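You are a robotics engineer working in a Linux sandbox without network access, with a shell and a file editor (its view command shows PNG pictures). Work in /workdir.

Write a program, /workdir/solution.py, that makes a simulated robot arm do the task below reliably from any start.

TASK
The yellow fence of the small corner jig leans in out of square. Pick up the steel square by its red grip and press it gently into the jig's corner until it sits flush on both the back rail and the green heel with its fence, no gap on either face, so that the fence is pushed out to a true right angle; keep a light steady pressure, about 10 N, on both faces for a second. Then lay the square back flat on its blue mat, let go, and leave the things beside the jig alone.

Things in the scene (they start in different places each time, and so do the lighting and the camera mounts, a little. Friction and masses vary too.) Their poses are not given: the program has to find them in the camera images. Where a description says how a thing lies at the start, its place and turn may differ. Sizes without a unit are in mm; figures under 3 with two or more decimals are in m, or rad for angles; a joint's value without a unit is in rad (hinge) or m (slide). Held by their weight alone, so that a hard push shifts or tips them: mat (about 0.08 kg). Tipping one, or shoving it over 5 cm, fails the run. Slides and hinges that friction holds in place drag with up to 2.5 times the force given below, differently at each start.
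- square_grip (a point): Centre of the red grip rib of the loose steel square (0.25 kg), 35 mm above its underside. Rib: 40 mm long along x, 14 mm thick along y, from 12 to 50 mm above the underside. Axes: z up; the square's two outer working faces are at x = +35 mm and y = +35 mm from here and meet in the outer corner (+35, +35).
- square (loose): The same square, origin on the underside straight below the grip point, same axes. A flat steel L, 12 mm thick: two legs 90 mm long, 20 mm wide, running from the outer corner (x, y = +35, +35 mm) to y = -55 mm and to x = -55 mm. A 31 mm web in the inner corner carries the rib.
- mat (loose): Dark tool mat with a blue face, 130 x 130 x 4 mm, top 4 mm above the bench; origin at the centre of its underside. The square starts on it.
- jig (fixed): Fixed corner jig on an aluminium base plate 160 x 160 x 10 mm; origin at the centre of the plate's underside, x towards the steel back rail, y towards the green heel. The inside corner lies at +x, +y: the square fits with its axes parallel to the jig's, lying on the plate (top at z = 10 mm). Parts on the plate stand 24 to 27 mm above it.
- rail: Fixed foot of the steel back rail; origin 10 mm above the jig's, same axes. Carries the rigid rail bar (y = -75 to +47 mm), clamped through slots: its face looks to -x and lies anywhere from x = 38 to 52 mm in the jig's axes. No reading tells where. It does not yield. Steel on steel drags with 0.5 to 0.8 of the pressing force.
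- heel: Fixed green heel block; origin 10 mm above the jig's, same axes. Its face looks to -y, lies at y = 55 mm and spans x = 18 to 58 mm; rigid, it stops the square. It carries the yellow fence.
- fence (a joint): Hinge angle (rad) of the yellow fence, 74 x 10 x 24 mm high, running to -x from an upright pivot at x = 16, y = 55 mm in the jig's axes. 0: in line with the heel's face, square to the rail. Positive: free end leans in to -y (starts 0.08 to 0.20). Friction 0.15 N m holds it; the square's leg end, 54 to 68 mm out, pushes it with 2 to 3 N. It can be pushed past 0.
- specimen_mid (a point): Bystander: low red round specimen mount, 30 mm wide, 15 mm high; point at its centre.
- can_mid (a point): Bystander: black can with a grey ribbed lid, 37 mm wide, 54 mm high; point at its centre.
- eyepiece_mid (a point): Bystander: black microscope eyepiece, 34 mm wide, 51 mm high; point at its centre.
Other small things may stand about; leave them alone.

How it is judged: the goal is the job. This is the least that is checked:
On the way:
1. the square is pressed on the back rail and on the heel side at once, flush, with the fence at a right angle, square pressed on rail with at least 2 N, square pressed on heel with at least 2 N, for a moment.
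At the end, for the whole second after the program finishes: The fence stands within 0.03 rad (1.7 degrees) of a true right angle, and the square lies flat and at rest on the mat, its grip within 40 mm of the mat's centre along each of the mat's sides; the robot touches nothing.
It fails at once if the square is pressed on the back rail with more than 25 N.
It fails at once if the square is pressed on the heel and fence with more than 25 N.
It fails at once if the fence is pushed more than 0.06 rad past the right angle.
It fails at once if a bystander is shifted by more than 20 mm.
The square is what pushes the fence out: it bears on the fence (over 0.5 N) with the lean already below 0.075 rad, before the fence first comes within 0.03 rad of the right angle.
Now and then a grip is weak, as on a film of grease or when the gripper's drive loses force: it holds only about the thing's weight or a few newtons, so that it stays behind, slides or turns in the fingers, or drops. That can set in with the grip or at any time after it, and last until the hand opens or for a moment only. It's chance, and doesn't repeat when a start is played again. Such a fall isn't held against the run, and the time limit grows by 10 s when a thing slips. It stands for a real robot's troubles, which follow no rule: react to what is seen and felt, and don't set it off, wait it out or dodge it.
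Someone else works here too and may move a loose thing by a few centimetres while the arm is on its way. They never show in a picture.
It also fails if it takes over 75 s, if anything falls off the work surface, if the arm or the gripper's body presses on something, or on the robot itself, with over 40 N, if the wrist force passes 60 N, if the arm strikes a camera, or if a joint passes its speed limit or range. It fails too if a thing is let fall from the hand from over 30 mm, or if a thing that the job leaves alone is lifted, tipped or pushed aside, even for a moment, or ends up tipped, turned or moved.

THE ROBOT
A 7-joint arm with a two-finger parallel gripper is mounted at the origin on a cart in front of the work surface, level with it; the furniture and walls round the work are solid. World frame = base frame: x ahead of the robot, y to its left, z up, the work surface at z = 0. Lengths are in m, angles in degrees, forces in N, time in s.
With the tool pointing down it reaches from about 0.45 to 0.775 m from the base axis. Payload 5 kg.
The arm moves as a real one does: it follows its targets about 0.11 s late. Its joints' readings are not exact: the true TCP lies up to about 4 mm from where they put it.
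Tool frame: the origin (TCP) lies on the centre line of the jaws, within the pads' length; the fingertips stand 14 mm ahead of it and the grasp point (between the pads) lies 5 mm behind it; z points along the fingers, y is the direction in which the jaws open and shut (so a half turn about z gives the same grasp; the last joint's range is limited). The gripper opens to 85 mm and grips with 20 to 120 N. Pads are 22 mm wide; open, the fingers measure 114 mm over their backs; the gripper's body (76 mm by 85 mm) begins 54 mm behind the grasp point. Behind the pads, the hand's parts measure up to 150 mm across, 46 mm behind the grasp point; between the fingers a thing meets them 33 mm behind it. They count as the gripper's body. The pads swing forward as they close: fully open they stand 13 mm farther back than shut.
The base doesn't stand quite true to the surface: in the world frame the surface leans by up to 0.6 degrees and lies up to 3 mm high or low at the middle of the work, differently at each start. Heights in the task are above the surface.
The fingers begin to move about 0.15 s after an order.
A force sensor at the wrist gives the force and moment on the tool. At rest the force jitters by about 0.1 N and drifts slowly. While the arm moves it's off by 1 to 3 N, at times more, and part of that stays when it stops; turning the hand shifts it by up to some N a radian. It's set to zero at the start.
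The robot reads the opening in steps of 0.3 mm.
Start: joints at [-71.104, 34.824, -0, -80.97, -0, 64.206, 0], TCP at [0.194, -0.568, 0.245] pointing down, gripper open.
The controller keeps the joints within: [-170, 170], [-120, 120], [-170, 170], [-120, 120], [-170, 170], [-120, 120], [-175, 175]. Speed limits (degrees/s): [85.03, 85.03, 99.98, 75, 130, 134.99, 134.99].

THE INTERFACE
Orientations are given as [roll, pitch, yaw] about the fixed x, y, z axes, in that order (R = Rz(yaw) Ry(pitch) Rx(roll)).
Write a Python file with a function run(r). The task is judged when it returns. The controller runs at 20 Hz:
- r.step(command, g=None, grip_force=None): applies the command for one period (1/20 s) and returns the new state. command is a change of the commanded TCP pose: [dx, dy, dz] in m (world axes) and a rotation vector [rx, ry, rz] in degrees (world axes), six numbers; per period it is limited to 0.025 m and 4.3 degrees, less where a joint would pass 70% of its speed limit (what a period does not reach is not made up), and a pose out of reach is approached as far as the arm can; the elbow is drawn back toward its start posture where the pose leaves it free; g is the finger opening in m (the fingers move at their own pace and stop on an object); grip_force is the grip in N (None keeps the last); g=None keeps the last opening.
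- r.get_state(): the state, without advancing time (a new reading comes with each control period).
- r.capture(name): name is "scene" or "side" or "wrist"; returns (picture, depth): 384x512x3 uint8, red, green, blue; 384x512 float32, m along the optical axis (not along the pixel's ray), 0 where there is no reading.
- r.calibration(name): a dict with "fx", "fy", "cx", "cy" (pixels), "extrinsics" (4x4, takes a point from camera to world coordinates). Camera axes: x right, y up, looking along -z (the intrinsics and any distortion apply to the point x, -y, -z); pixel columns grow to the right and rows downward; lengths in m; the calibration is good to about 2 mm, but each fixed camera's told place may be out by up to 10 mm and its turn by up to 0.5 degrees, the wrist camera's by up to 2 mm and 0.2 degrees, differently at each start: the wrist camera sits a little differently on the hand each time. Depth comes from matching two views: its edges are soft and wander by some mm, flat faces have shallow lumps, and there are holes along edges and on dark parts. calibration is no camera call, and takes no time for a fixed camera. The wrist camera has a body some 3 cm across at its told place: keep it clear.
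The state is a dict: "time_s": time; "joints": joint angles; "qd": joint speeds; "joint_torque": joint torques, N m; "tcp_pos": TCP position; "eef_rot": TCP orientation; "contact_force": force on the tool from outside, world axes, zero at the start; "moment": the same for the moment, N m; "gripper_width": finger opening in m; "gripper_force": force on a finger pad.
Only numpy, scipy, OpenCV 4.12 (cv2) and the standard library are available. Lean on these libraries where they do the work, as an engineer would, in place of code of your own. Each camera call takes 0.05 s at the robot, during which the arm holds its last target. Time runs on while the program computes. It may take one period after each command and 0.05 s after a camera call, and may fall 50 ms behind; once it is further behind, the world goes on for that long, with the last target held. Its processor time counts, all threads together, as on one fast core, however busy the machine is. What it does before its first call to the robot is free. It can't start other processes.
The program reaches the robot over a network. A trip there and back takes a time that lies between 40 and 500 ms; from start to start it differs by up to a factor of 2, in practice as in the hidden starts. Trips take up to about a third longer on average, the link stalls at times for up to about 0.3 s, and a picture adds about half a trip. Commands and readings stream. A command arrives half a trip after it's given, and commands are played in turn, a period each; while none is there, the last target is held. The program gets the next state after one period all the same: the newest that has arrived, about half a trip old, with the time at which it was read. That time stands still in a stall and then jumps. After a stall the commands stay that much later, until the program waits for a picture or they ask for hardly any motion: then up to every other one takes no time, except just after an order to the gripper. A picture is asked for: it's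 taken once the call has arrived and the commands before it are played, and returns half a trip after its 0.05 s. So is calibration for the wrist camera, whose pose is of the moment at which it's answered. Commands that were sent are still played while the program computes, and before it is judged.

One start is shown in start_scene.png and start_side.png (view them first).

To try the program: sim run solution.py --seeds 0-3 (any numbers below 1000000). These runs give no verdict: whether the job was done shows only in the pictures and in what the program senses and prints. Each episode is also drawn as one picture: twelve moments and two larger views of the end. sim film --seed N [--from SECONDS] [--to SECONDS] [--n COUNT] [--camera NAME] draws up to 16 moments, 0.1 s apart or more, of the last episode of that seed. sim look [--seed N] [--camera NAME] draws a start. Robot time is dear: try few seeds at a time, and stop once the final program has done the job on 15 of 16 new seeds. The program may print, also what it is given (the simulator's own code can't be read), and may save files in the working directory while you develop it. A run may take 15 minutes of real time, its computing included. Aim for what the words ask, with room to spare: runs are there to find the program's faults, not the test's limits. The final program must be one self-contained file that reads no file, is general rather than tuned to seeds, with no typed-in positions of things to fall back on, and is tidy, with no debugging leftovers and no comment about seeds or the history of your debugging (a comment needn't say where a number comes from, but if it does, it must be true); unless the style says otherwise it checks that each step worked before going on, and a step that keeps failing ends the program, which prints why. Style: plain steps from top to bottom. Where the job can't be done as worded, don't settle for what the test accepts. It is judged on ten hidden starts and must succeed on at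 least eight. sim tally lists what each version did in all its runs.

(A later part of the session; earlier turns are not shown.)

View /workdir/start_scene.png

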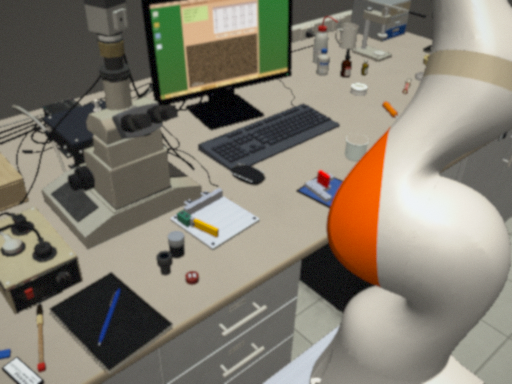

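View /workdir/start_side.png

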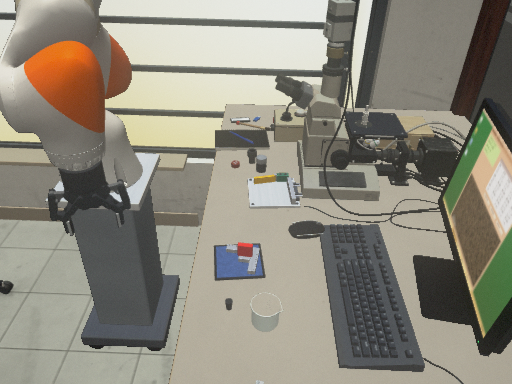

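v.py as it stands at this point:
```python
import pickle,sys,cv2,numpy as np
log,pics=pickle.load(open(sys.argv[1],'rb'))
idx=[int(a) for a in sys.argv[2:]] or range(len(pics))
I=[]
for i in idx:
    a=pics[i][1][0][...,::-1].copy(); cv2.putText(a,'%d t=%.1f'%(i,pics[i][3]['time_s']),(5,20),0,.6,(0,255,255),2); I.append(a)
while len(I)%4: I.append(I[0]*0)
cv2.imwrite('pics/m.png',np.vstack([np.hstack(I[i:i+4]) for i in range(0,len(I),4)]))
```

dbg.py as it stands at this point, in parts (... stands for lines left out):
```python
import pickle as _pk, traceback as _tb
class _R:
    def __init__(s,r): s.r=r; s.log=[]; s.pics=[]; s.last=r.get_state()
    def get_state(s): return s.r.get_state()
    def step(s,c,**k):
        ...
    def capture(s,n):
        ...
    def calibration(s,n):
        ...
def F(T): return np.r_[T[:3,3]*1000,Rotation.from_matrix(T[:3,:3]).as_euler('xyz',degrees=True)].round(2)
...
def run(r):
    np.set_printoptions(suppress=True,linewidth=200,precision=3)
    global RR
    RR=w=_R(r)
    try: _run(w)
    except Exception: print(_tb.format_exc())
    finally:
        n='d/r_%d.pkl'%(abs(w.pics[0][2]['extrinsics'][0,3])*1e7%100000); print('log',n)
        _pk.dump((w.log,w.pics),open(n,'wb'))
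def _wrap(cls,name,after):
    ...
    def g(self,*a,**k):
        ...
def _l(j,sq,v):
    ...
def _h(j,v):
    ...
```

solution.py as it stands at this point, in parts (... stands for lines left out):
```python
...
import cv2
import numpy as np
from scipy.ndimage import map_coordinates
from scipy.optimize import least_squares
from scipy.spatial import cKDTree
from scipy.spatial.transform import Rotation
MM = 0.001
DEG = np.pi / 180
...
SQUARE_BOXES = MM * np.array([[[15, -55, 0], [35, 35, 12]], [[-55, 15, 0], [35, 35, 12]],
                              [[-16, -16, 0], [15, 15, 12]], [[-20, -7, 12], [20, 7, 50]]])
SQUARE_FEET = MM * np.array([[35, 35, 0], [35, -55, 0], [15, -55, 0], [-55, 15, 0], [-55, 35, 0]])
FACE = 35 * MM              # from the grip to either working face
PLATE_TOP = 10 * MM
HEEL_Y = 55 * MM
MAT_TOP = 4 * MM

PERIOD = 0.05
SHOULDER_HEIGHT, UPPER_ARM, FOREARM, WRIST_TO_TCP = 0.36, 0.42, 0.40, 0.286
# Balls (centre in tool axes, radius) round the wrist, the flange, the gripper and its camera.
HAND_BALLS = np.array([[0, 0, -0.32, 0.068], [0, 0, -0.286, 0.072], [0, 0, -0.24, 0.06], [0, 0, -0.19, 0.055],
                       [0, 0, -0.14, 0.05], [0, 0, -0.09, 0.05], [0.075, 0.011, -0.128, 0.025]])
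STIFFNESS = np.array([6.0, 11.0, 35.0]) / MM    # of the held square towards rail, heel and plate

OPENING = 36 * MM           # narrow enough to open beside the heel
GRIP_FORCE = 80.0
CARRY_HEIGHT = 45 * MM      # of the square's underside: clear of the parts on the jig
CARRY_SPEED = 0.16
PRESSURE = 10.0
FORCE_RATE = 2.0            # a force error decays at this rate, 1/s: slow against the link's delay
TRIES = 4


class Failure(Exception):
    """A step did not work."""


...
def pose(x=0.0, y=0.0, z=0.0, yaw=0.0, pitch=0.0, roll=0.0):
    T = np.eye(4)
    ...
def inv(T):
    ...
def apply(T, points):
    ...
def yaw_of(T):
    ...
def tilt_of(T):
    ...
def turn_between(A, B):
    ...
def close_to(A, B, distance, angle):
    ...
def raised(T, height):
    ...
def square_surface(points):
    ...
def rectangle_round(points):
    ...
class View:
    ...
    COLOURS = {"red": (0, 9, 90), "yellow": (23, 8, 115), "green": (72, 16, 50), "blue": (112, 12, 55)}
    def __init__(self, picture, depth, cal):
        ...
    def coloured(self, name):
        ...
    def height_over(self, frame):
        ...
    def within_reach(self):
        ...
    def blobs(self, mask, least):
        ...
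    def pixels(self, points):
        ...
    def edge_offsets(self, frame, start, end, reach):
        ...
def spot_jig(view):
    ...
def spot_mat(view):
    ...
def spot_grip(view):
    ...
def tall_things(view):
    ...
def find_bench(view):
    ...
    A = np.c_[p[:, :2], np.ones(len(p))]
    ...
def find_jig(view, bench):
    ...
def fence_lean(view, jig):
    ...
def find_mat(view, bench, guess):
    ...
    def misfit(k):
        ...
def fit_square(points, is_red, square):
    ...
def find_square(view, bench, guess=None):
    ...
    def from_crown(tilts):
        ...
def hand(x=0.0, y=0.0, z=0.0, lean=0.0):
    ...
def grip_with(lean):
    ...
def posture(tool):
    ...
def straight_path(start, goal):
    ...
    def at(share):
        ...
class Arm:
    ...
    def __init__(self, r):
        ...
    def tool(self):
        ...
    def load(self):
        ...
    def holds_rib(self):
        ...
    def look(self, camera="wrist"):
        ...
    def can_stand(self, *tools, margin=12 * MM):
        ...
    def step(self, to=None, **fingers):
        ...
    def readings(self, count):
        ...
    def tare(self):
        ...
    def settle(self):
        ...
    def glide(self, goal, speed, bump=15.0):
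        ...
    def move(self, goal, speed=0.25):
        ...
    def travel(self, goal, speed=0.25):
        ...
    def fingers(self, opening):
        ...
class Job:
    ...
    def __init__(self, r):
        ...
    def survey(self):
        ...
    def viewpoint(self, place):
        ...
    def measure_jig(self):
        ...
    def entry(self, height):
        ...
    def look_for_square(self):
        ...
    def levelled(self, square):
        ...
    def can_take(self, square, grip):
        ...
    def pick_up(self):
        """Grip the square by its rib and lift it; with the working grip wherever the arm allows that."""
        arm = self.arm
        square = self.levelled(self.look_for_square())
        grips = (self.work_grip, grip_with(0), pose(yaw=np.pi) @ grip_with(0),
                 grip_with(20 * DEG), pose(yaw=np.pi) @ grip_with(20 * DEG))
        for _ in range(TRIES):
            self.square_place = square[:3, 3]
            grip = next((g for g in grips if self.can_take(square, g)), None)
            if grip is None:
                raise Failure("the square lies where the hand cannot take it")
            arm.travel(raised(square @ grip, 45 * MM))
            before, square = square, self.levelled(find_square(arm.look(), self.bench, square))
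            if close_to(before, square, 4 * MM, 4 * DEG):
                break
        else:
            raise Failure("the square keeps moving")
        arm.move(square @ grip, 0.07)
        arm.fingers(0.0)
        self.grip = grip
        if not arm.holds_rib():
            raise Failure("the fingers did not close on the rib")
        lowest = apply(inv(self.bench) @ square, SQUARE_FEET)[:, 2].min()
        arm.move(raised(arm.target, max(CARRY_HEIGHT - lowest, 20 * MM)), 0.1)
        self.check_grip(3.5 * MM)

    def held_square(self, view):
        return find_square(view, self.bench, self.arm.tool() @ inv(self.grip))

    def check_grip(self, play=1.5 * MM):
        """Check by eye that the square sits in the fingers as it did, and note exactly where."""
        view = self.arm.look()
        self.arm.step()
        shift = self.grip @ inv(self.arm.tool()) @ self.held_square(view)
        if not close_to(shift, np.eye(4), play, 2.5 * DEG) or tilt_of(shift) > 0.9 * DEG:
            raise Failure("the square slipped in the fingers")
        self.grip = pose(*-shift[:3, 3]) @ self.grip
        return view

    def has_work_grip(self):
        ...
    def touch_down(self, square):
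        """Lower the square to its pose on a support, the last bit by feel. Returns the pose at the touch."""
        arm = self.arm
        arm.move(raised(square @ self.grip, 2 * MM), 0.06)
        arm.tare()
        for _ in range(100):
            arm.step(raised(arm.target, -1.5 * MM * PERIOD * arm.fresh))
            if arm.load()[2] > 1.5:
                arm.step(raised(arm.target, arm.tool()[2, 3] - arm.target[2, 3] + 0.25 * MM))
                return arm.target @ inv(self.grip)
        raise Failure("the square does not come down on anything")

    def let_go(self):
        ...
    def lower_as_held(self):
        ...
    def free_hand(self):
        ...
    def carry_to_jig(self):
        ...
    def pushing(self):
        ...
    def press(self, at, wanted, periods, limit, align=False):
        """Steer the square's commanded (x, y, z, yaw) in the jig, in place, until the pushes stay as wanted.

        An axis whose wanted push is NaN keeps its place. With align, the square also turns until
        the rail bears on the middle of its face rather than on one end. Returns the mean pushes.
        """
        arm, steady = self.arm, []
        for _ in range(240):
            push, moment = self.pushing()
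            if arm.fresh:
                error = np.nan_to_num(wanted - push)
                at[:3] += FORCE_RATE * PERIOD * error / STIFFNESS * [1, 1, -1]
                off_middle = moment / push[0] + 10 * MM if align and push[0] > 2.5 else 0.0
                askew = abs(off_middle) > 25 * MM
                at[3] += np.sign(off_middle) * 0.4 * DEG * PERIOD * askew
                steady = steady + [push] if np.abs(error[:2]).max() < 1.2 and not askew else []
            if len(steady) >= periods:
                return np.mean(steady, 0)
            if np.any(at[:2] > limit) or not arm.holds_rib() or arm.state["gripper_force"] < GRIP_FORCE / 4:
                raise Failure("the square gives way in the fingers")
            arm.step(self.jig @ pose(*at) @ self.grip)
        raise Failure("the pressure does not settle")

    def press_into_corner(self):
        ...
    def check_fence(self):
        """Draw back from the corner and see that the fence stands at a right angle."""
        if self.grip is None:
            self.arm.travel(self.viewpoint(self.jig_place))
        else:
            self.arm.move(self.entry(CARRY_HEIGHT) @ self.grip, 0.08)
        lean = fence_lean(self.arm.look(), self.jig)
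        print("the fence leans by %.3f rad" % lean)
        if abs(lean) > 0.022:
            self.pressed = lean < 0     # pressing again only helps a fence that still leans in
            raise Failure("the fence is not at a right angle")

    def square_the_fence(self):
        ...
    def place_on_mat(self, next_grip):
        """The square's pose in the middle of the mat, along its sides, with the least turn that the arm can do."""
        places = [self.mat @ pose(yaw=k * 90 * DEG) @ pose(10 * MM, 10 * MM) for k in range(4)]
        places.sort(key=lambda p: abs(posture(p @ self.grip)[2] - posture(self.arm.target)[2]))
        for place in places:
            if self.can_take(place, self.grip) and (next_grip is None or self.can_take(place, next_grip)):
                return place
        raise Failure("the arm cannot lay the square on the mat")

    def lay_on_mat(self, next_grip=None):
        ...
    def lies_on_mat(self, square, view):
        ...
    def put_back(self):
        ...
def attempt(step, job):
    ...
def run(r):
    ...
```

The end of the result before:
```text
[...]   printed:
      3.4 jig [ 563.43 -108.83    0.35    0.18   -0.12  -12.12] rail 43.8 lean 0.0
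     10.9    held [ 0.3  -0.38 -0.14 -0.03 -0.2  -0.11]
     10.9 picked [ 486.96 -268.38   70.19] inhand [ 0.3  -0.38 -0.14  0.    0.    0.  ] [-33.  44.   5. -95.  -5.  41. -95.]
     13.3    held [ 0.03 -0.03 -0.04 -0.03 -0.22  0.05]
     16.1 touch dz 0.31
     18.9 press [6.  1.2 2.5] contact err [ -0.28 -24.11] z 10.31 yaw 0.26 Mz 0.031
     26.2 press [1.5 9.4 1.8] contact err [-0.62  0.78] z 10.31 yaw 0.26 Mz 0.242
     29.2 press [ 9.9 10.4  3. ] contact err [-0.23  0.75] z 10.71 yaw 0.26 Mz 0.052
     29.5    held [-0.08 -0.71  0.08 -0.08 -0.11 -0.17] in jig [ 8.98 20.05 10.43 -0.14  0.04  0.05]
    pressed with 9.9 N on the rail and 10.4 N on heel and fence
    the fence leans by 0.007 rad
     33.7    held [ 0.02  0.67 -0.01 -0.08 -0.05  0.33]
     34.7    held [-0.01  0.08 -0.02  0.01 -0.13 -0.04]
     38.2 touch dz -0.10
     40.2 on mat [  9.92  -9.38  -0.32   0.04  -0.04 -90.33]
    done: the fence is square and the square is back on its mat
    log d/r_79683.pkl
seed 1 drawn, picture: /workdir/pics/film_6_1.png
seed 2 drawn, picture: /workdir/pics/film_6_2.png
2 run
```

```bash
cd /workdir; cat > pl.py <<'E'
import pickle,sys,cv2,numpy as np
R=[]
for f in sys.argv[1:]:
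    log,pics=pickle.load(open(f,'rb'))
    t=np.array([s['time_s'] for _,_,s in log]);Fo=np.array([s['contact_force'] for _,_,s in log]);w=np.array([s['gripper_width'] for _,_,s in log]);gf=np.array([s['gripper_force'] for _,_,s in log])
    im=np.full((300,1900,3),255,np.uint8);k=1880/max(t[-1],45)
    for v in range(-20,26,5): cv2.line(im,(0,170-v*6),(1900,170-v*6),(220,)*3);cv2.putText(im,str(v),(0,170-v*6),0,.4,(0,0,0))
    for v in range(0,90,5): cv2.line(im,(int(v*k),0),(int(v*k),300),(220,)*3);cv2.putText(im,str(v),(int(v*k),295),0,.4,(0,0,0))
    for y,c in ((Fo[:,0],(0,0,255)),(Fo[:,1],(0,160,0)),(Fo[:,2],(255,0,0)),(gf/4,(150,150,150)),(w*500,(0,170,220))): cv2.polylines(im,[np.int32(np.c_[t*k,170-y*6])],False,c,1,cv2.LINE_AA)
    cv2.putText(im,f,(40,15),0,.5,(0,0,0));R.append(im)
cv2.imwrite('pics/m.png',np.vstack(R))
E
python3 pl.py d/r_202.pkl d/r_79683.pkl
```

View /workdir/pics/m.png

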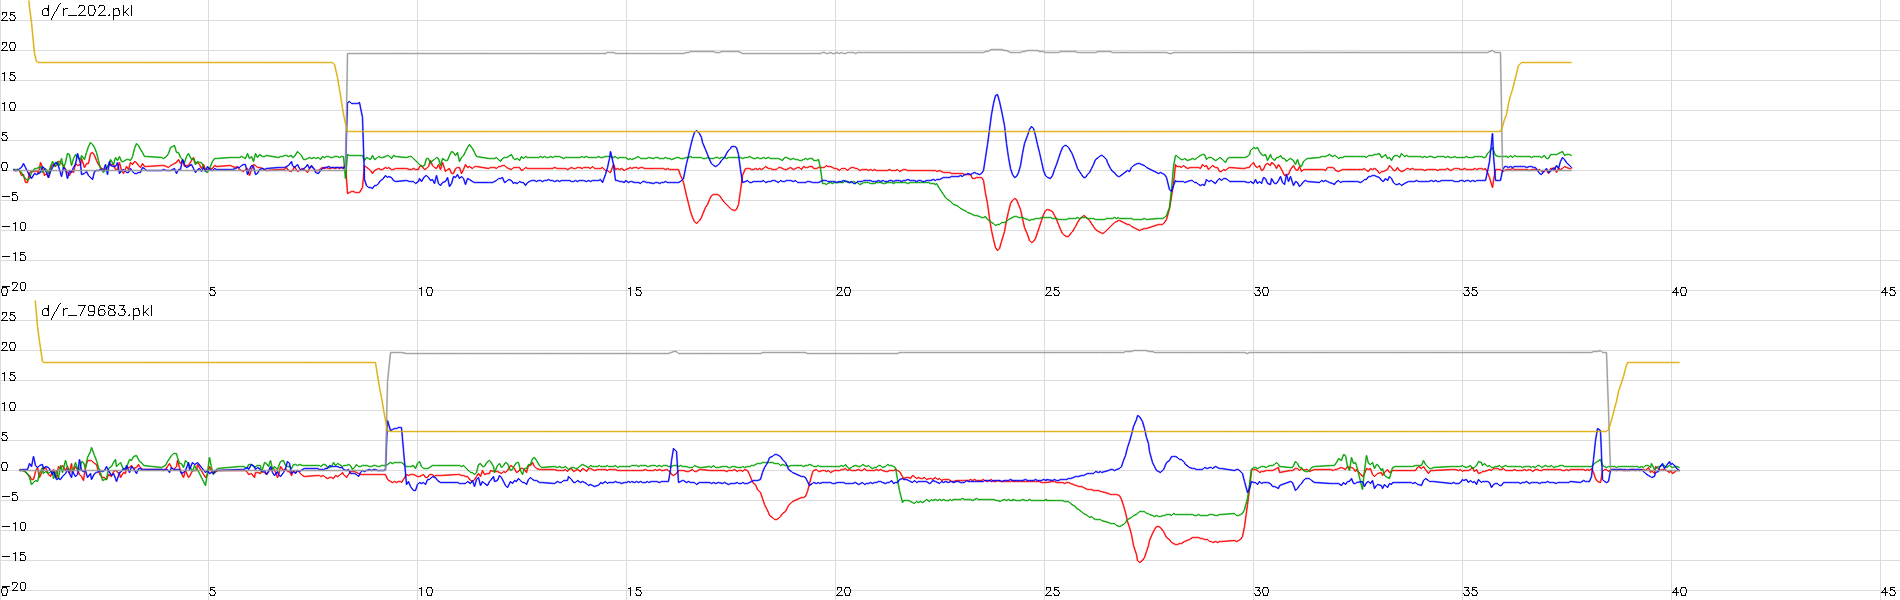

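```bash
cd /workdir; python3 - <<'E'
s=open('solution.py').read()
def rep(a,b):
    global s
    assert s.count(a)==1,a
    s=s.replace(a,b)
rep('''FORCE_RATE = 2.0            # a force error decays at this rate, 1/s: slow against the link's delay
''','''GIVE = MM * np.array([0.17, 0.17, -0.05])       # m/s per N of force error: slow against the link's delay
HOVER = 0.5 * MM            # over the plate: about what the square sags when it is pressed on the rail
''')
rep("at[:3] += FORCE_RATE * PERIOD * error / STIFFNESS * [1, 1, -1]","at[:3] += GIVE * error * PERIOD")
rep('''STIFFNESS = np.array([6.0, 11.0, 35.0]) / MM    # of the held square towards rail, heel and plate''','''STIFFNESS = np.array([6.0, 11.0]) / MM          # of the held square towards rail and heel''')
rep("arm.target[2, 3] + 0.25 * MM))","arm.target[2, 3] + HOVER))")
rep("Returns the pose at the touch.","Returns its pose just clear of it.")
open('solution.py','w').write(s)
E
cat solution.py dbg.py > t.py; sim run t.py --seeds 10,12,26,42 | tee o.txt; python3 pl.py $(grep -o 'd/r_.*pkl' o.txt)
```

View /workdir/pics/m.png

```text
seed 10: ran (45.29 s, 0.33 s of it while the program computed)
  peaks (forces smoothed over 0.04 s; joint_speed as a share of its limit): {'wrist_N': 15.23, 'joint_speed': 0.4}
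  printed:
      4.0 jig [604.92  -0.29  -0.13   0.13   0.3   -5.52] rail 46.2 lean -30.0
     12.1    held [-0.05  0.56  0.03 -0.09  0.46  1.21]
     12.1 picked [ 522.42 -392.02    1.97] inhand [-0.05  0.56  0.03 -0.    0.    0.  ] [-64.  50.  25. -95.  13.  19. -64.]
     17.5    held [-0.08 -0.2  -0.02 -0.03  0.39  1.35]
     20.1 touch dz 0.93
     23.5 press [ 5.8 -0.2  3. ] contact err [  0.01 -23.98] z 10.93 yaw 0.00 Mz -0.005
     29.3 press [1.1 9.  1.2] contact err [-0.28 -0.45] z 10.93 yaw 0.00 Mz -0.712
     32.8 press [9.2 9.5 3.9] contact err [ 0.06 -0.36] z 11.38 yaw 0.00 Mz -0.923
     33.1    held [ 0.64  0.53 -0.04 -0.09  0.17  0.38] in jig [12.38 20.09 10.73 -0.14  0.33  0.32]
    pressed with 9.2 N on the rail and 9.5 N on heel and fence
    the fence leans by -0.019 rad
     38.2    held [-0.39 -0.42  0.02  0.04  0.35  1.05]
     39.1    held [ 0.02  0.12 -0.04  0.01  0.38  1.26]
     41.9 touch dz 0.59
     43.7 on mat [  -9.71  -10.34   -0.27   -0.05   -0.09 -179.58]
    done: the fence is square and the square is back on its mat
    log d/r_52320.pkl
seed 12: ran (44.92 s, 0.29 s of it while the program computed)
  peaks (forces smoothed over 0.04 s; joint_speed as a share of its limit): {'wrist_N': 15.73, 'joint_speed': 0.5}
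  printed:
      3.6 jig [546.25 -30.5    2.08  -0.33  -0.41   1.37] rail 39.3 lean -14.0
     12.9    held [ 0.34  0.13 -0.26  0.16  0.18  0.43]
     12.9 picked [ 490.04 -268.07  171.32] inhand [ 0.34  0.13 -0.26  0.    0.   -0.  ] [-20.  51. -10. -82.   4.  61. 159.]
     16.5    held [-0.27  0.12 -0.01  0.12  0.21 -0.11]
     19.1 touch dz 0.84
     22.0 press [5.2 0.1 2.4] contact err [ -0.54 -24.01] z 10.84 yaw 0.16 Mz -0.018
     28.9 press [1.2 8.9 1. ] contact err [-0.84  0.32] z 10.84 yaw 0.16 Mz -0.200
     32.5 press [ 9.3 10.   3.4] contact err [-0.55  0.37] z 11.11 yaw 0.16 Mz -0.475
     32.9    held [ 0.16 -0.82  0.05  0.02  0.23  0.38] in jig [ 4.36 19.7  10.73 -0.02  0.37  0.5 ]
    pressed with 9.3 N on the rail and 10.0 N on heel and fence
    the fence leans by 0.003 rad
     37.4    held [-0.05  0.66 -0.    0.15  0.13 -0.24]
     38.3    held [ 0.01 -0.    0.    0.15  0.15  0.09]
     41.3 touch dz 0.64
     43.2 on mat [  9.5   -9.32  -0.33  -0.06   0.01 -90.29]
    done: the fence is square and the square is back on its mat
    log d/r_17655.pkl
seed 26: ran (40.94 s, 0.22 s of it while the program computed)
  peaks (forces smoothed over 0.04 s; joint_speed as a share of its limit): {'wrist_N': 14.36, 'joint_speed': 0.48}
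  printed:
      3.2 jig [ 449.14 -175.28    0.2    -0.27    0.07   -5.57] rail 51.0 lean 0.0
      9.4    held [ 0.29  0.21 -0.48 -0.01 -0.14  0.3 ]
      9.4 picked [ 509.71 -356.99   -5.45] inhand [ 0.29  0.21 -0.48  0.    0.    0.  ] [-36.  50.   1. -81.  -1.  48. -29.]
     11.4    held [ 0.08  0.06  0.06  0.06 -0.13  0.06]
     14.5 touch dz 0.24
     18.9 press [5.  0.2 0.5] contact err [  0.81 -24.02] z 10.24 yaw 0.16 Mz -0.039
     25.7 press [1.3 8.9 0.6] contact err [0.49 0.28] z 10.24 yaw 0.16 Mz 0.217
     28.5 press [ 9.5 10.2  2.6] contact err [0.55 0.22] z 10.31 yaw 0.16 Mz 0.020
     28.8    held [ 0.12  0.08 -0.04 -0.16 -0.3  -0.24] in jig [17.17 20.59 10.   -0.18 -0.17 -0.12]
    pressed with 9.5 N on the rail and 10.2 N on heel and fence
    the fence leans by 0.003 rad
     33.0    held [-0.07  0.09 -0.02  0.02 -0.31 -0.02]
     33.9    held [-0.08  0.01  0.    0.02 -0.25  0.13]
     37.3 touch dz -0.14
     39.3 on mat [10.08 10.03 -0.4  -0.05  0.09 -1.22]
    done: the fence is square and the square is back on its mat
    log d/r_4847.pkl
seed 42: ran (38.67 s, 0.36 s of it while the program computed)
  peaks (forces smoothed over 0.04 s; joint_speed as a share of its limit): {'wrist_N': 14.23, 'joint_speed': 0.36}
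  printed:
      3.3 jig [ 508.19 -120.01    2.99    0.1    -0.16   14.73] rail 46.6 lean 0.0
      9.9    held [ 0.18  0.66 -0.15  0.05  0.07  0.1 ]
      9.9 picked [ 452.08 -337.18   15.5 ] inhand [ 0.18  0.66 -0.15  0.    0.    0.  ] [-39.  45.   2. -93.  -2.  42. -51.]
     12.1    held [-0.24 -0.32  0.04  0.08  0.15  0.19]
     14.7 touch dz 0.89
     17.8 press [5.1 0.3 0.6] contact err [ -0.49 -24.02] z 10.89 yaw 0.00 Mz 0.042
     23.5 press [1.9 9.  0.2] contact err [-0.9  -0.53] z 10.89 yaw 0.00 Mz 0.162
     26.2 press [ 9.5 10.2  2.2] contact err [-0.77 -0.6 ] z 10.91 yaw 0.00 Mz 0.055
     26.5    held [ 0.13  0.91 -0.05 -0.02  0.04 -0.45] in jig [11.71 20.5  10.78 -0.05  0.13 -0.5 ]
    pressed with 9.5 N on the rail and 10.2 N on heel and fence
    the fence leans by -0.001 rad
     31.1    held [-0.   -0.46 -0.03  0.13  0.09  0.3 ]
     32.0    held [ 0.06 -0.27  0.09  0.07  0.08  0.23]
     35.0 touch dz 0.40
     37.0 on mat [ 9.92 10.64 -0.29  0.18  0.1  -0.47]
    done: the fence is square and the square is back on its mat
    log d/r_30462.pkl
seed 10 drawn, picture: /workdir/pics/film_10_10.png
seed 12 drawn, picture: /workdir/pics/film_10_12.png
seed 26 drawn, picture: /workdir/pics/film_10_26.png
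seed 42 drawn, picture: /workdir/pics/film_10_42.png
4 run
```

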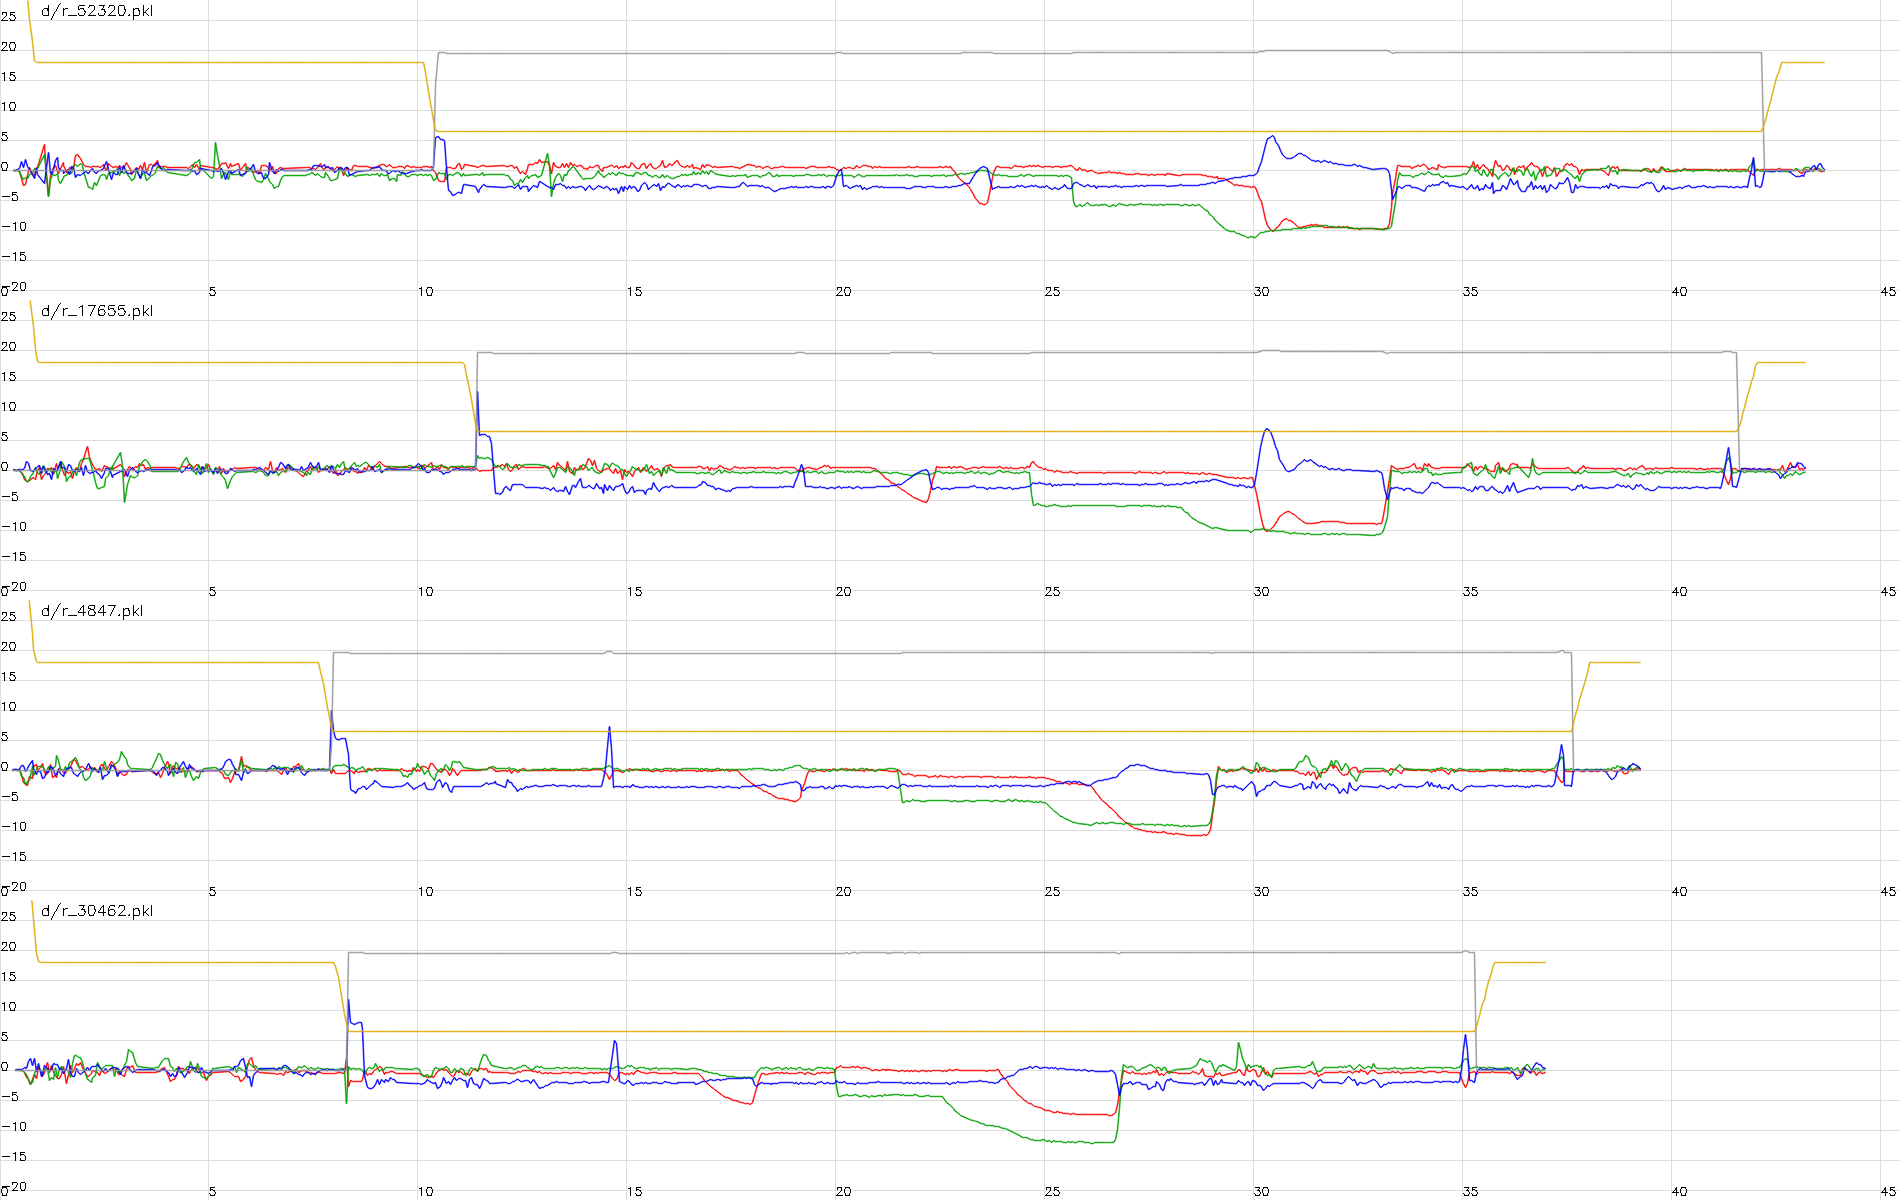

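```bash
cd /workdir; python3 v.py d/r_52320.pkl; cat > a4.py <<'E'
from solution import *
import pickle,sys
log,pics=pickle.load(open(sys.argv[1],'rb'))
V=[View(*p[1],p[2]) for p in pics]
b=find_bench(V[2]);j,r=find_jig(V[2],b)
I=[]
for i in (2,6,7,8):
  v=V[i];im=cv2.resize(v.picture[...,::-1],None,fx=4,fy=4,interpolation=cv2.INTER_CUBIC)
  def ln(T,a,b,c):
    p=v.pixels(apply(T,MM*np.linspace(a,b,12)))
    for y,x in p.T: cv2.circle(im,(int(x*4+1.5),int(y*4+1.5)),1,c,-1)
  ln(j,(58,55,10),(-58,55,10),(255,0,0));ln(j,(58,55,34),(-58,55,34),(255,0,255));ln(j,(r/MM,47,34),(r/MM,-75,34),(0,0,255))
  if i>2:
    q=find_square(v,b);ln(q,(35,35,12),(35,-55,12),(0,255,0));ln(q,(35,35,12),(-55,35,12),(0,255,0));ln(q,(15,35,12),(15,-55,12),(0,255,0))
  y,x=np.int32(v.pixels(apply(j,[0,10*MM,.02]))*4);I.append(im[max(y-400,0):max(y-400,0)+800,x-500:x+500])
cv2.imwrite('pics/z.png',np.vstack([np.hstack(I[:2]),np.hstack(I[2:])]))
E
python3 a4.py d/r_52320.pkl
```

View /workdir/pics/z.png

View /workdir/pics/film_10_10.png

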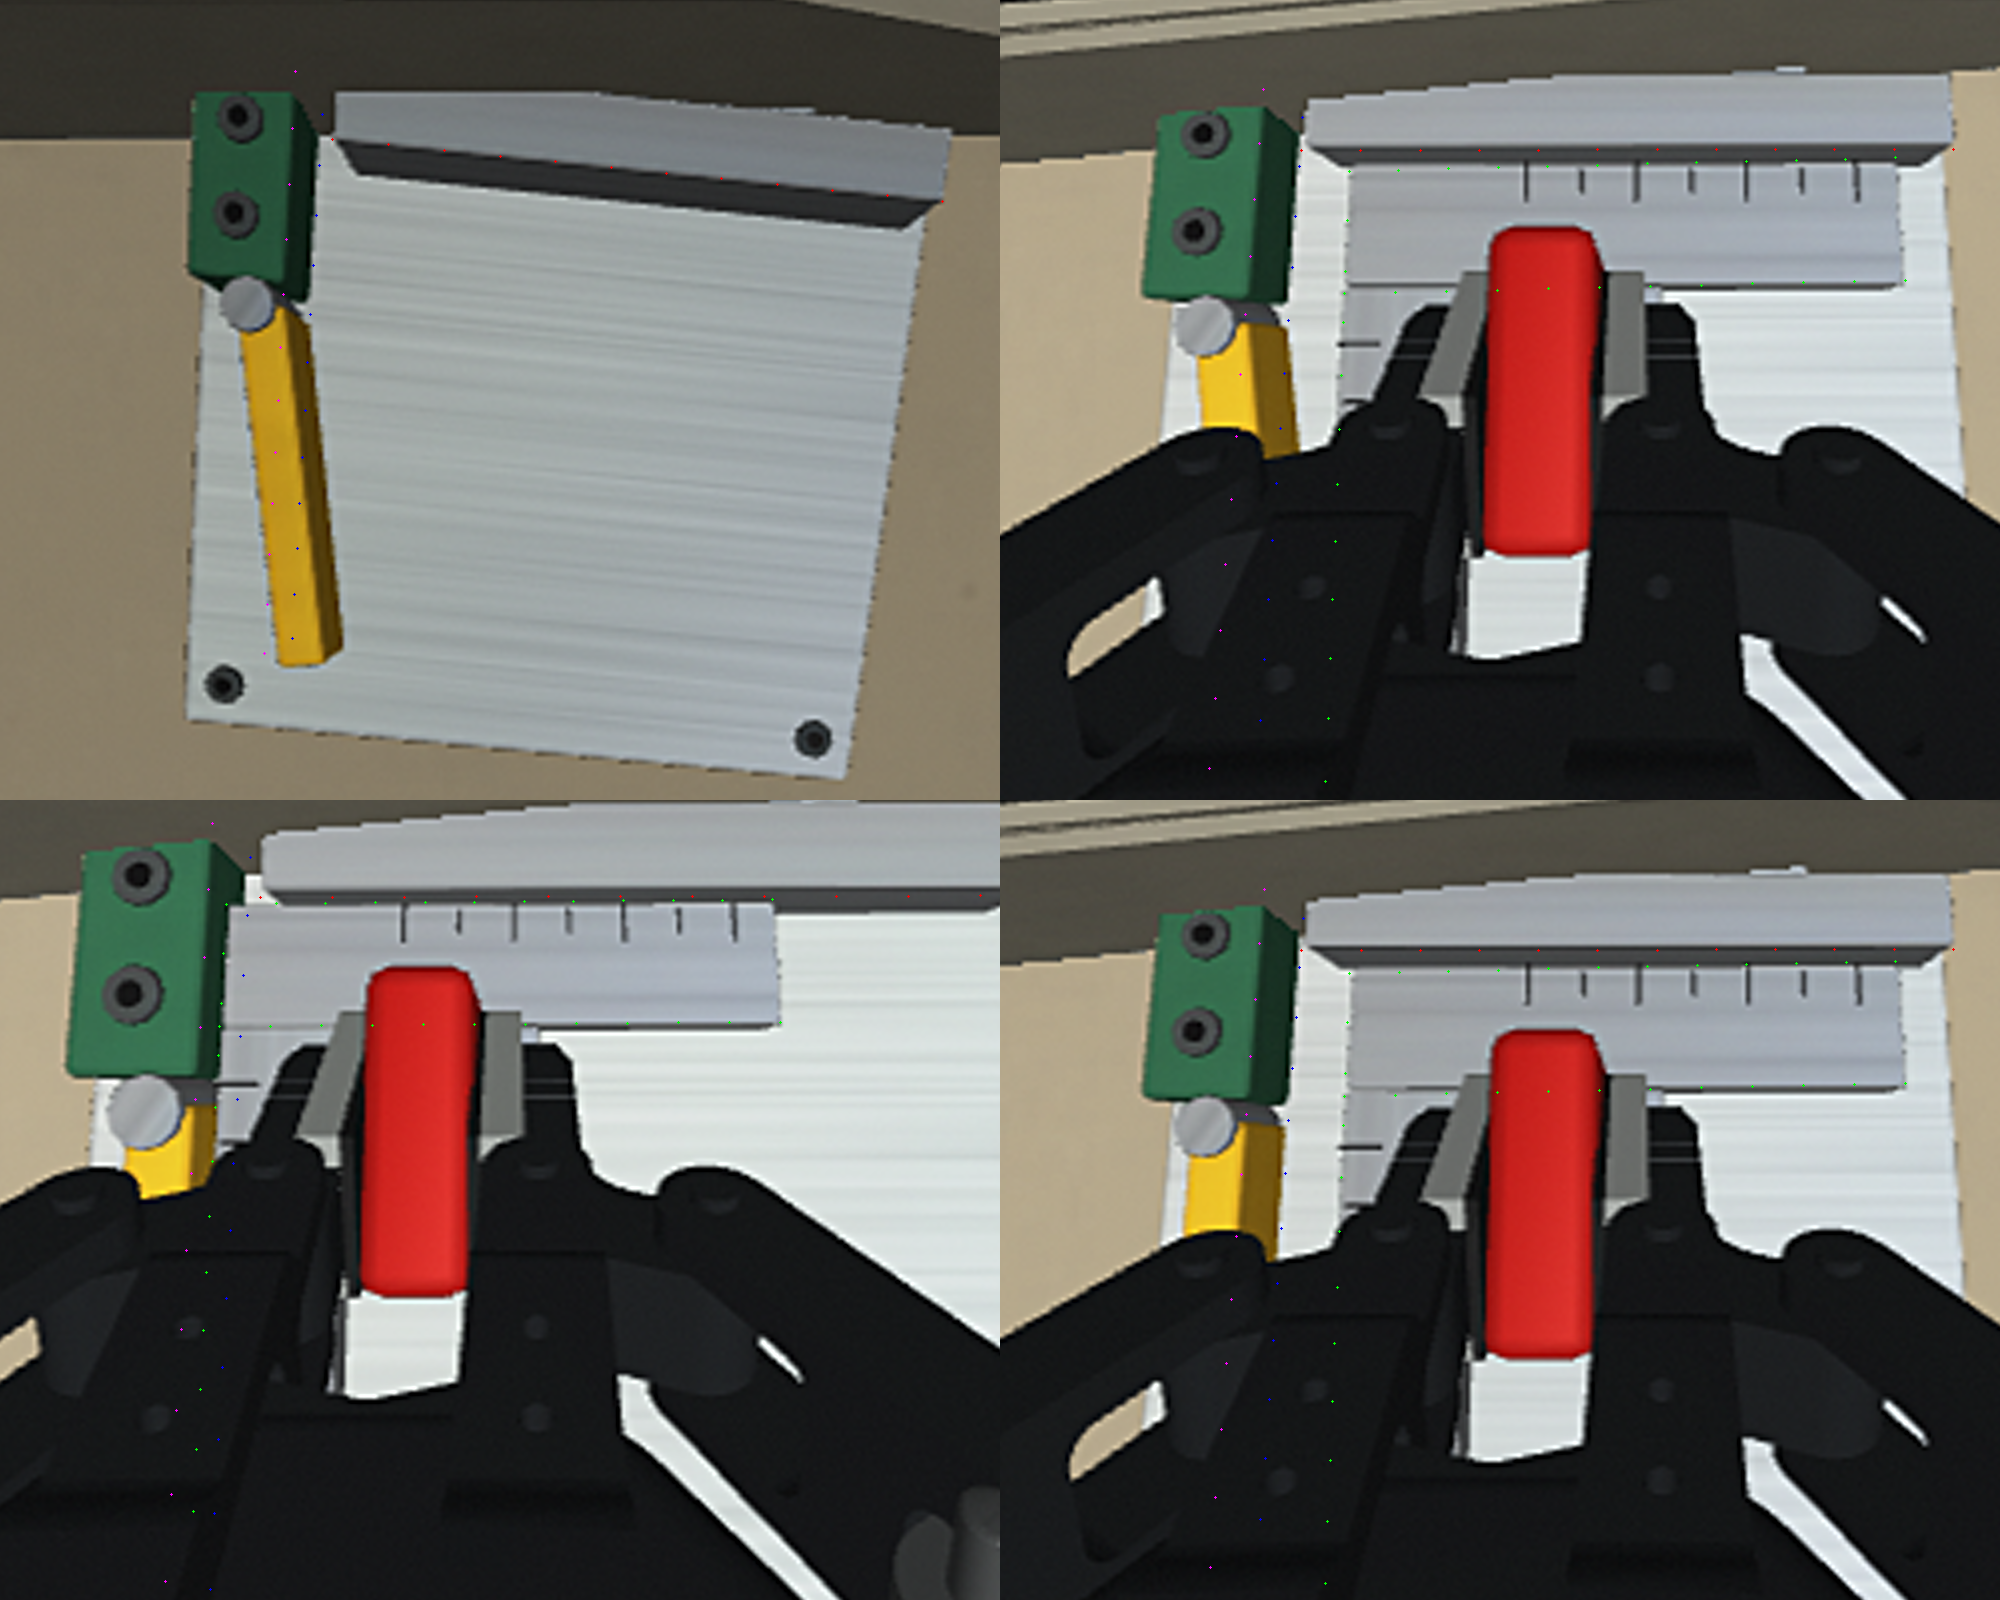

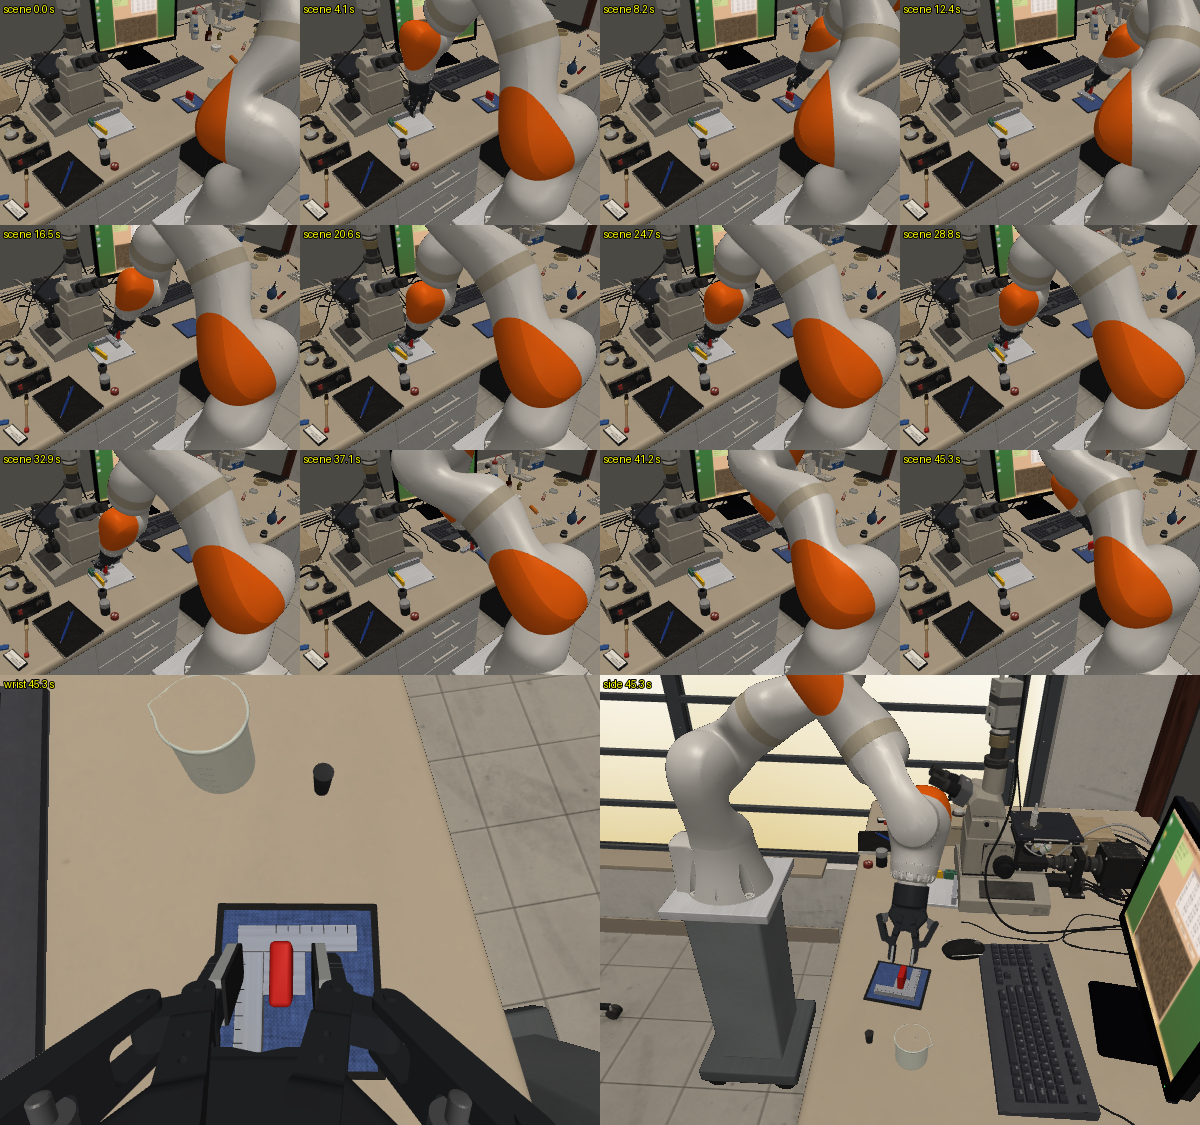

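```bash
cd /workdir; python3 - <<'E'
s=open('solution.py').read()
def rep(a,b):
    global s
    assert s.count(a)==1,a
    s=s.replace(a,b)
rep("def check_grip(self, play=1.5 * MM)","def check_grip(self, play=2.5 * MM)")
rep("self.check_grip(3.5 * MM)","self.check_grip(4 * MM)")
rep("play, 2.5 * DEG) or tilt_of(shift) > 0.9 * DEG","play, 3 * DEG) or tilt_of(shift) > 1 * DEG")
rep("abs(lean) > 0.022","abs(lean) > 0.025")
rep("places.sort(key=lambda p: abs(posture(p @ self.grip)[2] - posture(self.arm.target)[2]))","places.sort(key=lambda p: straight_path(self.arm.target, p @ self.grip)[1])")
open('solution.py','w').write(s)
d=open('dbg.py').read()
d=d.replace('''    try: _run(w)
''','''    try:
        _run(w)
        j=JOB; print('END',j.arm.state['time_s'])
        if j.grip is None:
            j.arm.travel(j.viewpoint(j.jig_place)); v=j.arm.look(); jj,_=find_jig(v,j.bench); print('TRUE fence %.3f'%fence_lean(v,jj))
''')
d+='''
_i=Job.__init__
def _init(j,r):
    global JOB
    JOB=j; _i(j,r)
Job.__init__=_init
'''
open('dbg.py','w').write(d)
E
cat solution.py dbg.py > t.py; sim run t.py --seeds 100-105 | tee o.txt; python3 pl.py $(grep -o 'd/r_.*pkl' o.txt)
```

```text
seed 100: ran (43.25 s, 0.3 s of it while the program computed)
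  peaks (forces smoothed over 0.04 s; joint_speed as a share of its limit): {'wrist_N': 15.43, 'joint_speed': 0.45}
  printed:
      3.6 jig [594.04 -84.14  -0.38  -0.27   0.21  -7.56] rail 46.6 lean -22.0
     10.4    held [-0.07 -0.42 -0.22 -0.03  0.03  0.88]
     10.4 picked [ 513.63 -323.19    1.02] inhand [-0.07 -0.42 -0.22  0.    0.   -0.  ] [ -50.   44.   16. -101.    8.   20.  -49.]
     12.8    held [-0.19  0.4   0.03 -0.03 -0.04  0.23]
     15.9 touch dz 0.11
     19.1 press [5.5 0.4 1.5] contact err [ -0.54 -24.03] z 10.11 yaw 0.18 Mz -0.041
     26.1 press [1.5 8.9 1. ] contact err [-0.89  0.71] z 10.11 yaw 0.18 Mz -0.481
     29.2 press [ 9.2 10.   3.9] contact err [-0.76  0.64] z 10.48 yaw 0.18 Mz -0.685
     29.4    held [ 0.38 -0.73 -0.03 -0.12 -0.    0.73] in jig [11.82 19.97  9.99 -0.16  0.13  0.86]
    pressed with 9.2 N on the rail and 10.0 N on heel and fence
    the fence leans by -0.006 rad
     33.8    held [-0.21  0.49  0.01  0.02 -0.01  0.97]
     37.0 touch dz 0.23
     39.4 on mat [ 10.46  -9.58  -0.38   0.1   -0.04 -89.97]
    done: the fence is square and the square is back on its mat
    END 39.3667
    TRUE fence 0.004
    log d/r_73607.pkl
seed 101: ran (38.95 s, 0.38 s of it while the program computed)
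  peaks (forces smoothed over 0.04 s; joint_speed as a share of its limit): {'wrist_N': 13.9, 'joint_speed': 0.45}
  printed:
      3.5 jig [457.51 -71.55  -2.54  -0.44  -0.51   6.35] rail 44.6 lean 0.0
     10.5    held [-0.04 -0.32 -0.03  0.01 -0.07 -0.05]
     10.5 picked [ 514.71 -228.1    -2.26] inhand [-0.04 -0.32 -0.03  0.    0.    0.  ] [-25.  44.   1. -94.  -2.  41. -20.]
     12.3    held [-0.13 -0.02  0.09  0.   -0.01  0.02]
     14.8 touch dz 1.09
     18.1 press [5.  0.  1.2] contact err [ -0.25 -24.01] z 11.09 yaw -0.10 Mz -0.007
     23.3 press [1.9 8.9 1.1] contact err [-0.67 -0.29] z 11.09 yaw -0.10 Mz 0.066
     26.2 press [ 9.4 10.1  2.4] contact err [-0.39 -0.38] z 11.17 yaw -0.10 Mz 0.002
     26.5    held [ 0.08 -0.53 -0.06 -0.07 -0.11  0.09] in jig [ 9.78 19.47 10.87 -0.09  0.02 -0.05]
    pressed with 9.4 N on the rail and 10.1 N on heel and fence
    the fence leans by 0.017 rad
     30.6    held [-0.1   0.44  0.02 -0.07  0.07  0.3 ]
     33.6 touch dz 0.52
     35.6 on mat [ 9.3  10.22 -0.21  0.    0.08  0.01]
    done: the fence is square and the square is back on its mat
    END 35.6
    Traceback (most recent call last):
      File "/workdir/t.py", line 799, in run
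        j.arm.travel(j.viewpoint(j.jig_place)); v=j.arm.look(); jj,_=find_jig(v,j.bench); print('TRUE fence %.3f'%fence_lean(v,jj))
                                                                                                                  ~~~~~~~~~~^^^^^^
      File "/workdir/t.py", line 258, in fence_lean
        raise Failure("too little of the fence shows")
    program.Failure: too little of the fence shows
    
    log d/r_65497.pkl
seed 102: ran (44.89 s, 0.28 s of it while the program computed)
  peaks (forces smoothed over 0.04 s; joint_speed as a share of its limit): {'wrist_N': 14.61, 'joint_speed': 0.35}
  printed:
      3.6 jig [553.99 -72.57  -1.95   0.1   -0.08  -5.26] rail 48.6 lean -14.0
     10.6    held [ 0.05  0.13 -0.35 -0.05 -0.13  0.57]
     10.6 picked [ 537.98 -390.72   -3.74] inhand [ 0.05  0.13 -0.35  0.    0.   -0.  ] [-44.  50.   7. -84.   6.  35. -41.]
     13.6    held [ 0.1  -0.53  0.08 -0.1  -0.11  0.41]
     16.4 touch dz 0.49
     20.6 press [5.  0.1 0.9] contact err [  0.61 -24.01] z 10.49 yaw 0.00 Mz -0.086
     26.8 press [ 1.7 10.1  1. ] contact err [ 0.22 -0.33] z 10.49 yaw 0.00 Mz -0.174
     30.3 press [ 9.2 11.2  3.1] contact err [ 0.42 -0.31] z 10.87 yaw 0.00 Mz -0.478
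     30.5    held [ 0.12 -0.09 -0.   -0.24 -0.18  0.73] in jig [14.54 19.74 10.38 -0.28 -0.03  0.67]
    pressed with 9.2 N on the rail and 11.2 N on heel and fence
    the fence leans by -0.001 rad
     35.2    held [-0.11  0.43 -0.05 -0.05 -0.14  0.3 ]
     36.0    held [-0.02  0.15 -0.01 -0.07 -0.21  0.12]
     39.2 touch dz 0.01
     41.3 on mat [ 10.07  -9.84  -0.38  -0.03   0.08 -90.7 ]
    done: the fence is square and the square is back on its mat
    END 41.275
    TRUE fence 0.007
    log d/r_15054.pkl
seed 103: ran (42.66 s, 0.3 s of it while the program computed)
  peaks (forces smoothed over 0.04 s; joint_speed as a share of its limit): {'wrist_N': 14.09, 'joint_speed': 0.34}
  printed:
      3.6 jig [602.11 -97.96  -1.8   -0.17  -0.24   8.21] rail 44.2 lean -4.0
     10.4    held [-0.01 -1.14 -0.02 -0.04  0.09  0.32]
     10.4 picked [ 477.63 -399.14    9.07] inhand [-0.01 -1.14 -0.02 -0.    0.   -0.  ] [-44.  49.   4. -84.   1.  44. -51.]
     13.2    held [ 0.13  0.22 -0.01 -0.07  0.05 -0.1 ]
     15.8 touch dz 0.81
     19.6 press [5.2 0.6 0.7] contact err [ -0.03 -24.06] z 10.81 yaw 0.14 Mz -0.053
     25.8 press [1.3 8.8 0.5] contact err [-0.35  0.09] z 10.81 yaw 0.14 Mz 0.034
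     28.3 press [ 9.2 10.   3.1] contact err [-0.25  0.14] z 10.91 yaw 0.14 Mz -0.137
     28.5    held [-0.04 -0.39 -0.05 -0.15  0.03  0.43] in jig [ 9.55 19.76 10.63 -0.19  0.13  0.53]
    pressed with 9.2 N on the rail and 10.0 N on heel and fence
    the fence leans by 0.009 rad
     33.0    held [-0.02  0.14  0.04  0.    0.03  0.37]
     33.9    held [ 0.02 -0.04 -0.01 -0.01  0.12  0.27]
     36.9 touch dz 0.33
     39.0 on mat [ 9.8  10.67 -0.33  0.    0.1   0.23]
    done: the fence is square and the square is back on its mat
    END 38.95
    TRUE fence 0.002
    log d/r_98300.pkl
seed 104: ran (43.33 s, 0.23 s of it while the program computed)
  peaks (forces smoothed over 0.04 s; joint_speed as a share of its limit): {'wrist_N': 14.35, 'joint_speed': 0.41}
  printed:
      3.8 jig [597.54 -93.84  -0.02   0.05   0.17   1.34] rail 48.6 lean -14.0
     10.8    held [ 0.27  0.23 -0.19 -0.14  0.07  0.25]
     10.8 picked [ 584.5  -414.69  -13.43] inhand [ 0.27  0.23 -0.19  0.    0.   -0.  ] [-40.  54.   4. -74.   4.  39. -28.]
     13.7    held [-0.    0.15  0.06 -0.16  0.18  0.22]
     16.7 touch dz 0.36
     20.0 press [5.1 0.3 0.9] contact err [ -0.17 -24.03] z 10.36 yaw 0.10 Mz -0.038
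     25.9 press [1.4 8.8 1. ] contact err [-0.51  0.43] z 10.36 yaw 0.10 Mz -0.347
     28.8 press [ 9.3 10.3  3.6] contact err [-0.42  0.28] z 10.64 yaw 0.10 Mz -0.481
     29.1    held [ 0.19 -0.09  0.01 -0.29  0.07  0.18] in jig [13.83 20.26 10.27 -0.32  0.19  0.22]
    pressed with 9.3 N on the rail and 10.3 N on heel and fence
    the fence leans by -0.000 rad
     34.0    held [-0.33 -0.15 -0.04 -0.16  0.24  0.44]
     37.2 touch dz 0.32
     39.2 on mat [ 10.05  -9.52  -0.37  -0.08   0.13 -90.03]
    done: the fence is square and the square is back on its mat
    END 39.1833
    TRUE fence 0.003
    log d/r_62334.pkl
seed 105: ran (41.83 s, 0.23 s of it while the program computed)
  peaks (forces smoothed over 0.04 s; joint_speed as a share of its limit): {'wrist_N': 14.32, 'joint_speed': 0.35}
  printed:
      3.7 jig [512.75 -45.02   3.07  -0.12   0.21   8.23] rail 40.9 lean -6.0
     10.2    held [ 0.21 -1.98 -0.08 -0.07 -0.04  0.13]
     10.2 picked [ 511.15 -315.74    1.71] inhand [ 0.21 -1.98 -0.08  0.    0.    0.  ] [-36.  46.   4. -91.   1.  39. -36.]
     13.0    held [-0.09  0.07  0.11 -0.09  0.11  0.21]
     15.6 touch dz 0.81
     19.0 press [4.9 0.3 0.8] contact err [ -0.28 -24.03] z 10.81 yaw -0.10 Mz 0.011
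     25.0 press [1.7 9.2 0.8] contact err [-0.66 -0.38] z 10.81 yaw -0.10 Mz 0.056
     27.6 press [ 9.2 10.6  3.1] contact err [-0.45 -0.46] z 10.92 yaw -0.10 Mz -0.197
     27.9    held [ 0.28 -0.4  -0.13 -0.1  -0.25  0.24] in jig [ 6.31 19.42 10.47 -0.12 -0.12  0.09]
    pressed with 9.2 N on the rail and 10.6 N on heel and fence
    the fence leans by 0.000 rad
     32.3    held [-0.23  0.29 -0.01 -0.04 -0.03  0.12]
     33.2    held [-0.04 -0.03  0.02  0.02  0.01  0.58]
     36.3 touch dz 0.32
     38.2 on mat [10.58 10.38 -0.32 -0.06  0.14  0.61]
    done: the fence is square and the square is back on its mat
    END 38.2333
    TRUE fence 0.000
    log d/r_85324.pkl
seed 100 drawn, picture: /workdir/pics/film_16_100.png
seed 101 drawn, picture: /workdir/pics/film_16_101.png
seed 102 drawn, picture: /workdir/pics/film_16_102.png
seed 103 drawn, picture: /workdir/pics/film_16_103.png
seed 104 drawn, picture: /workdir/pics/film_16_104.png
seed 105 drawn, picture: /workdir/pics/film_16_105.png
6 run
```

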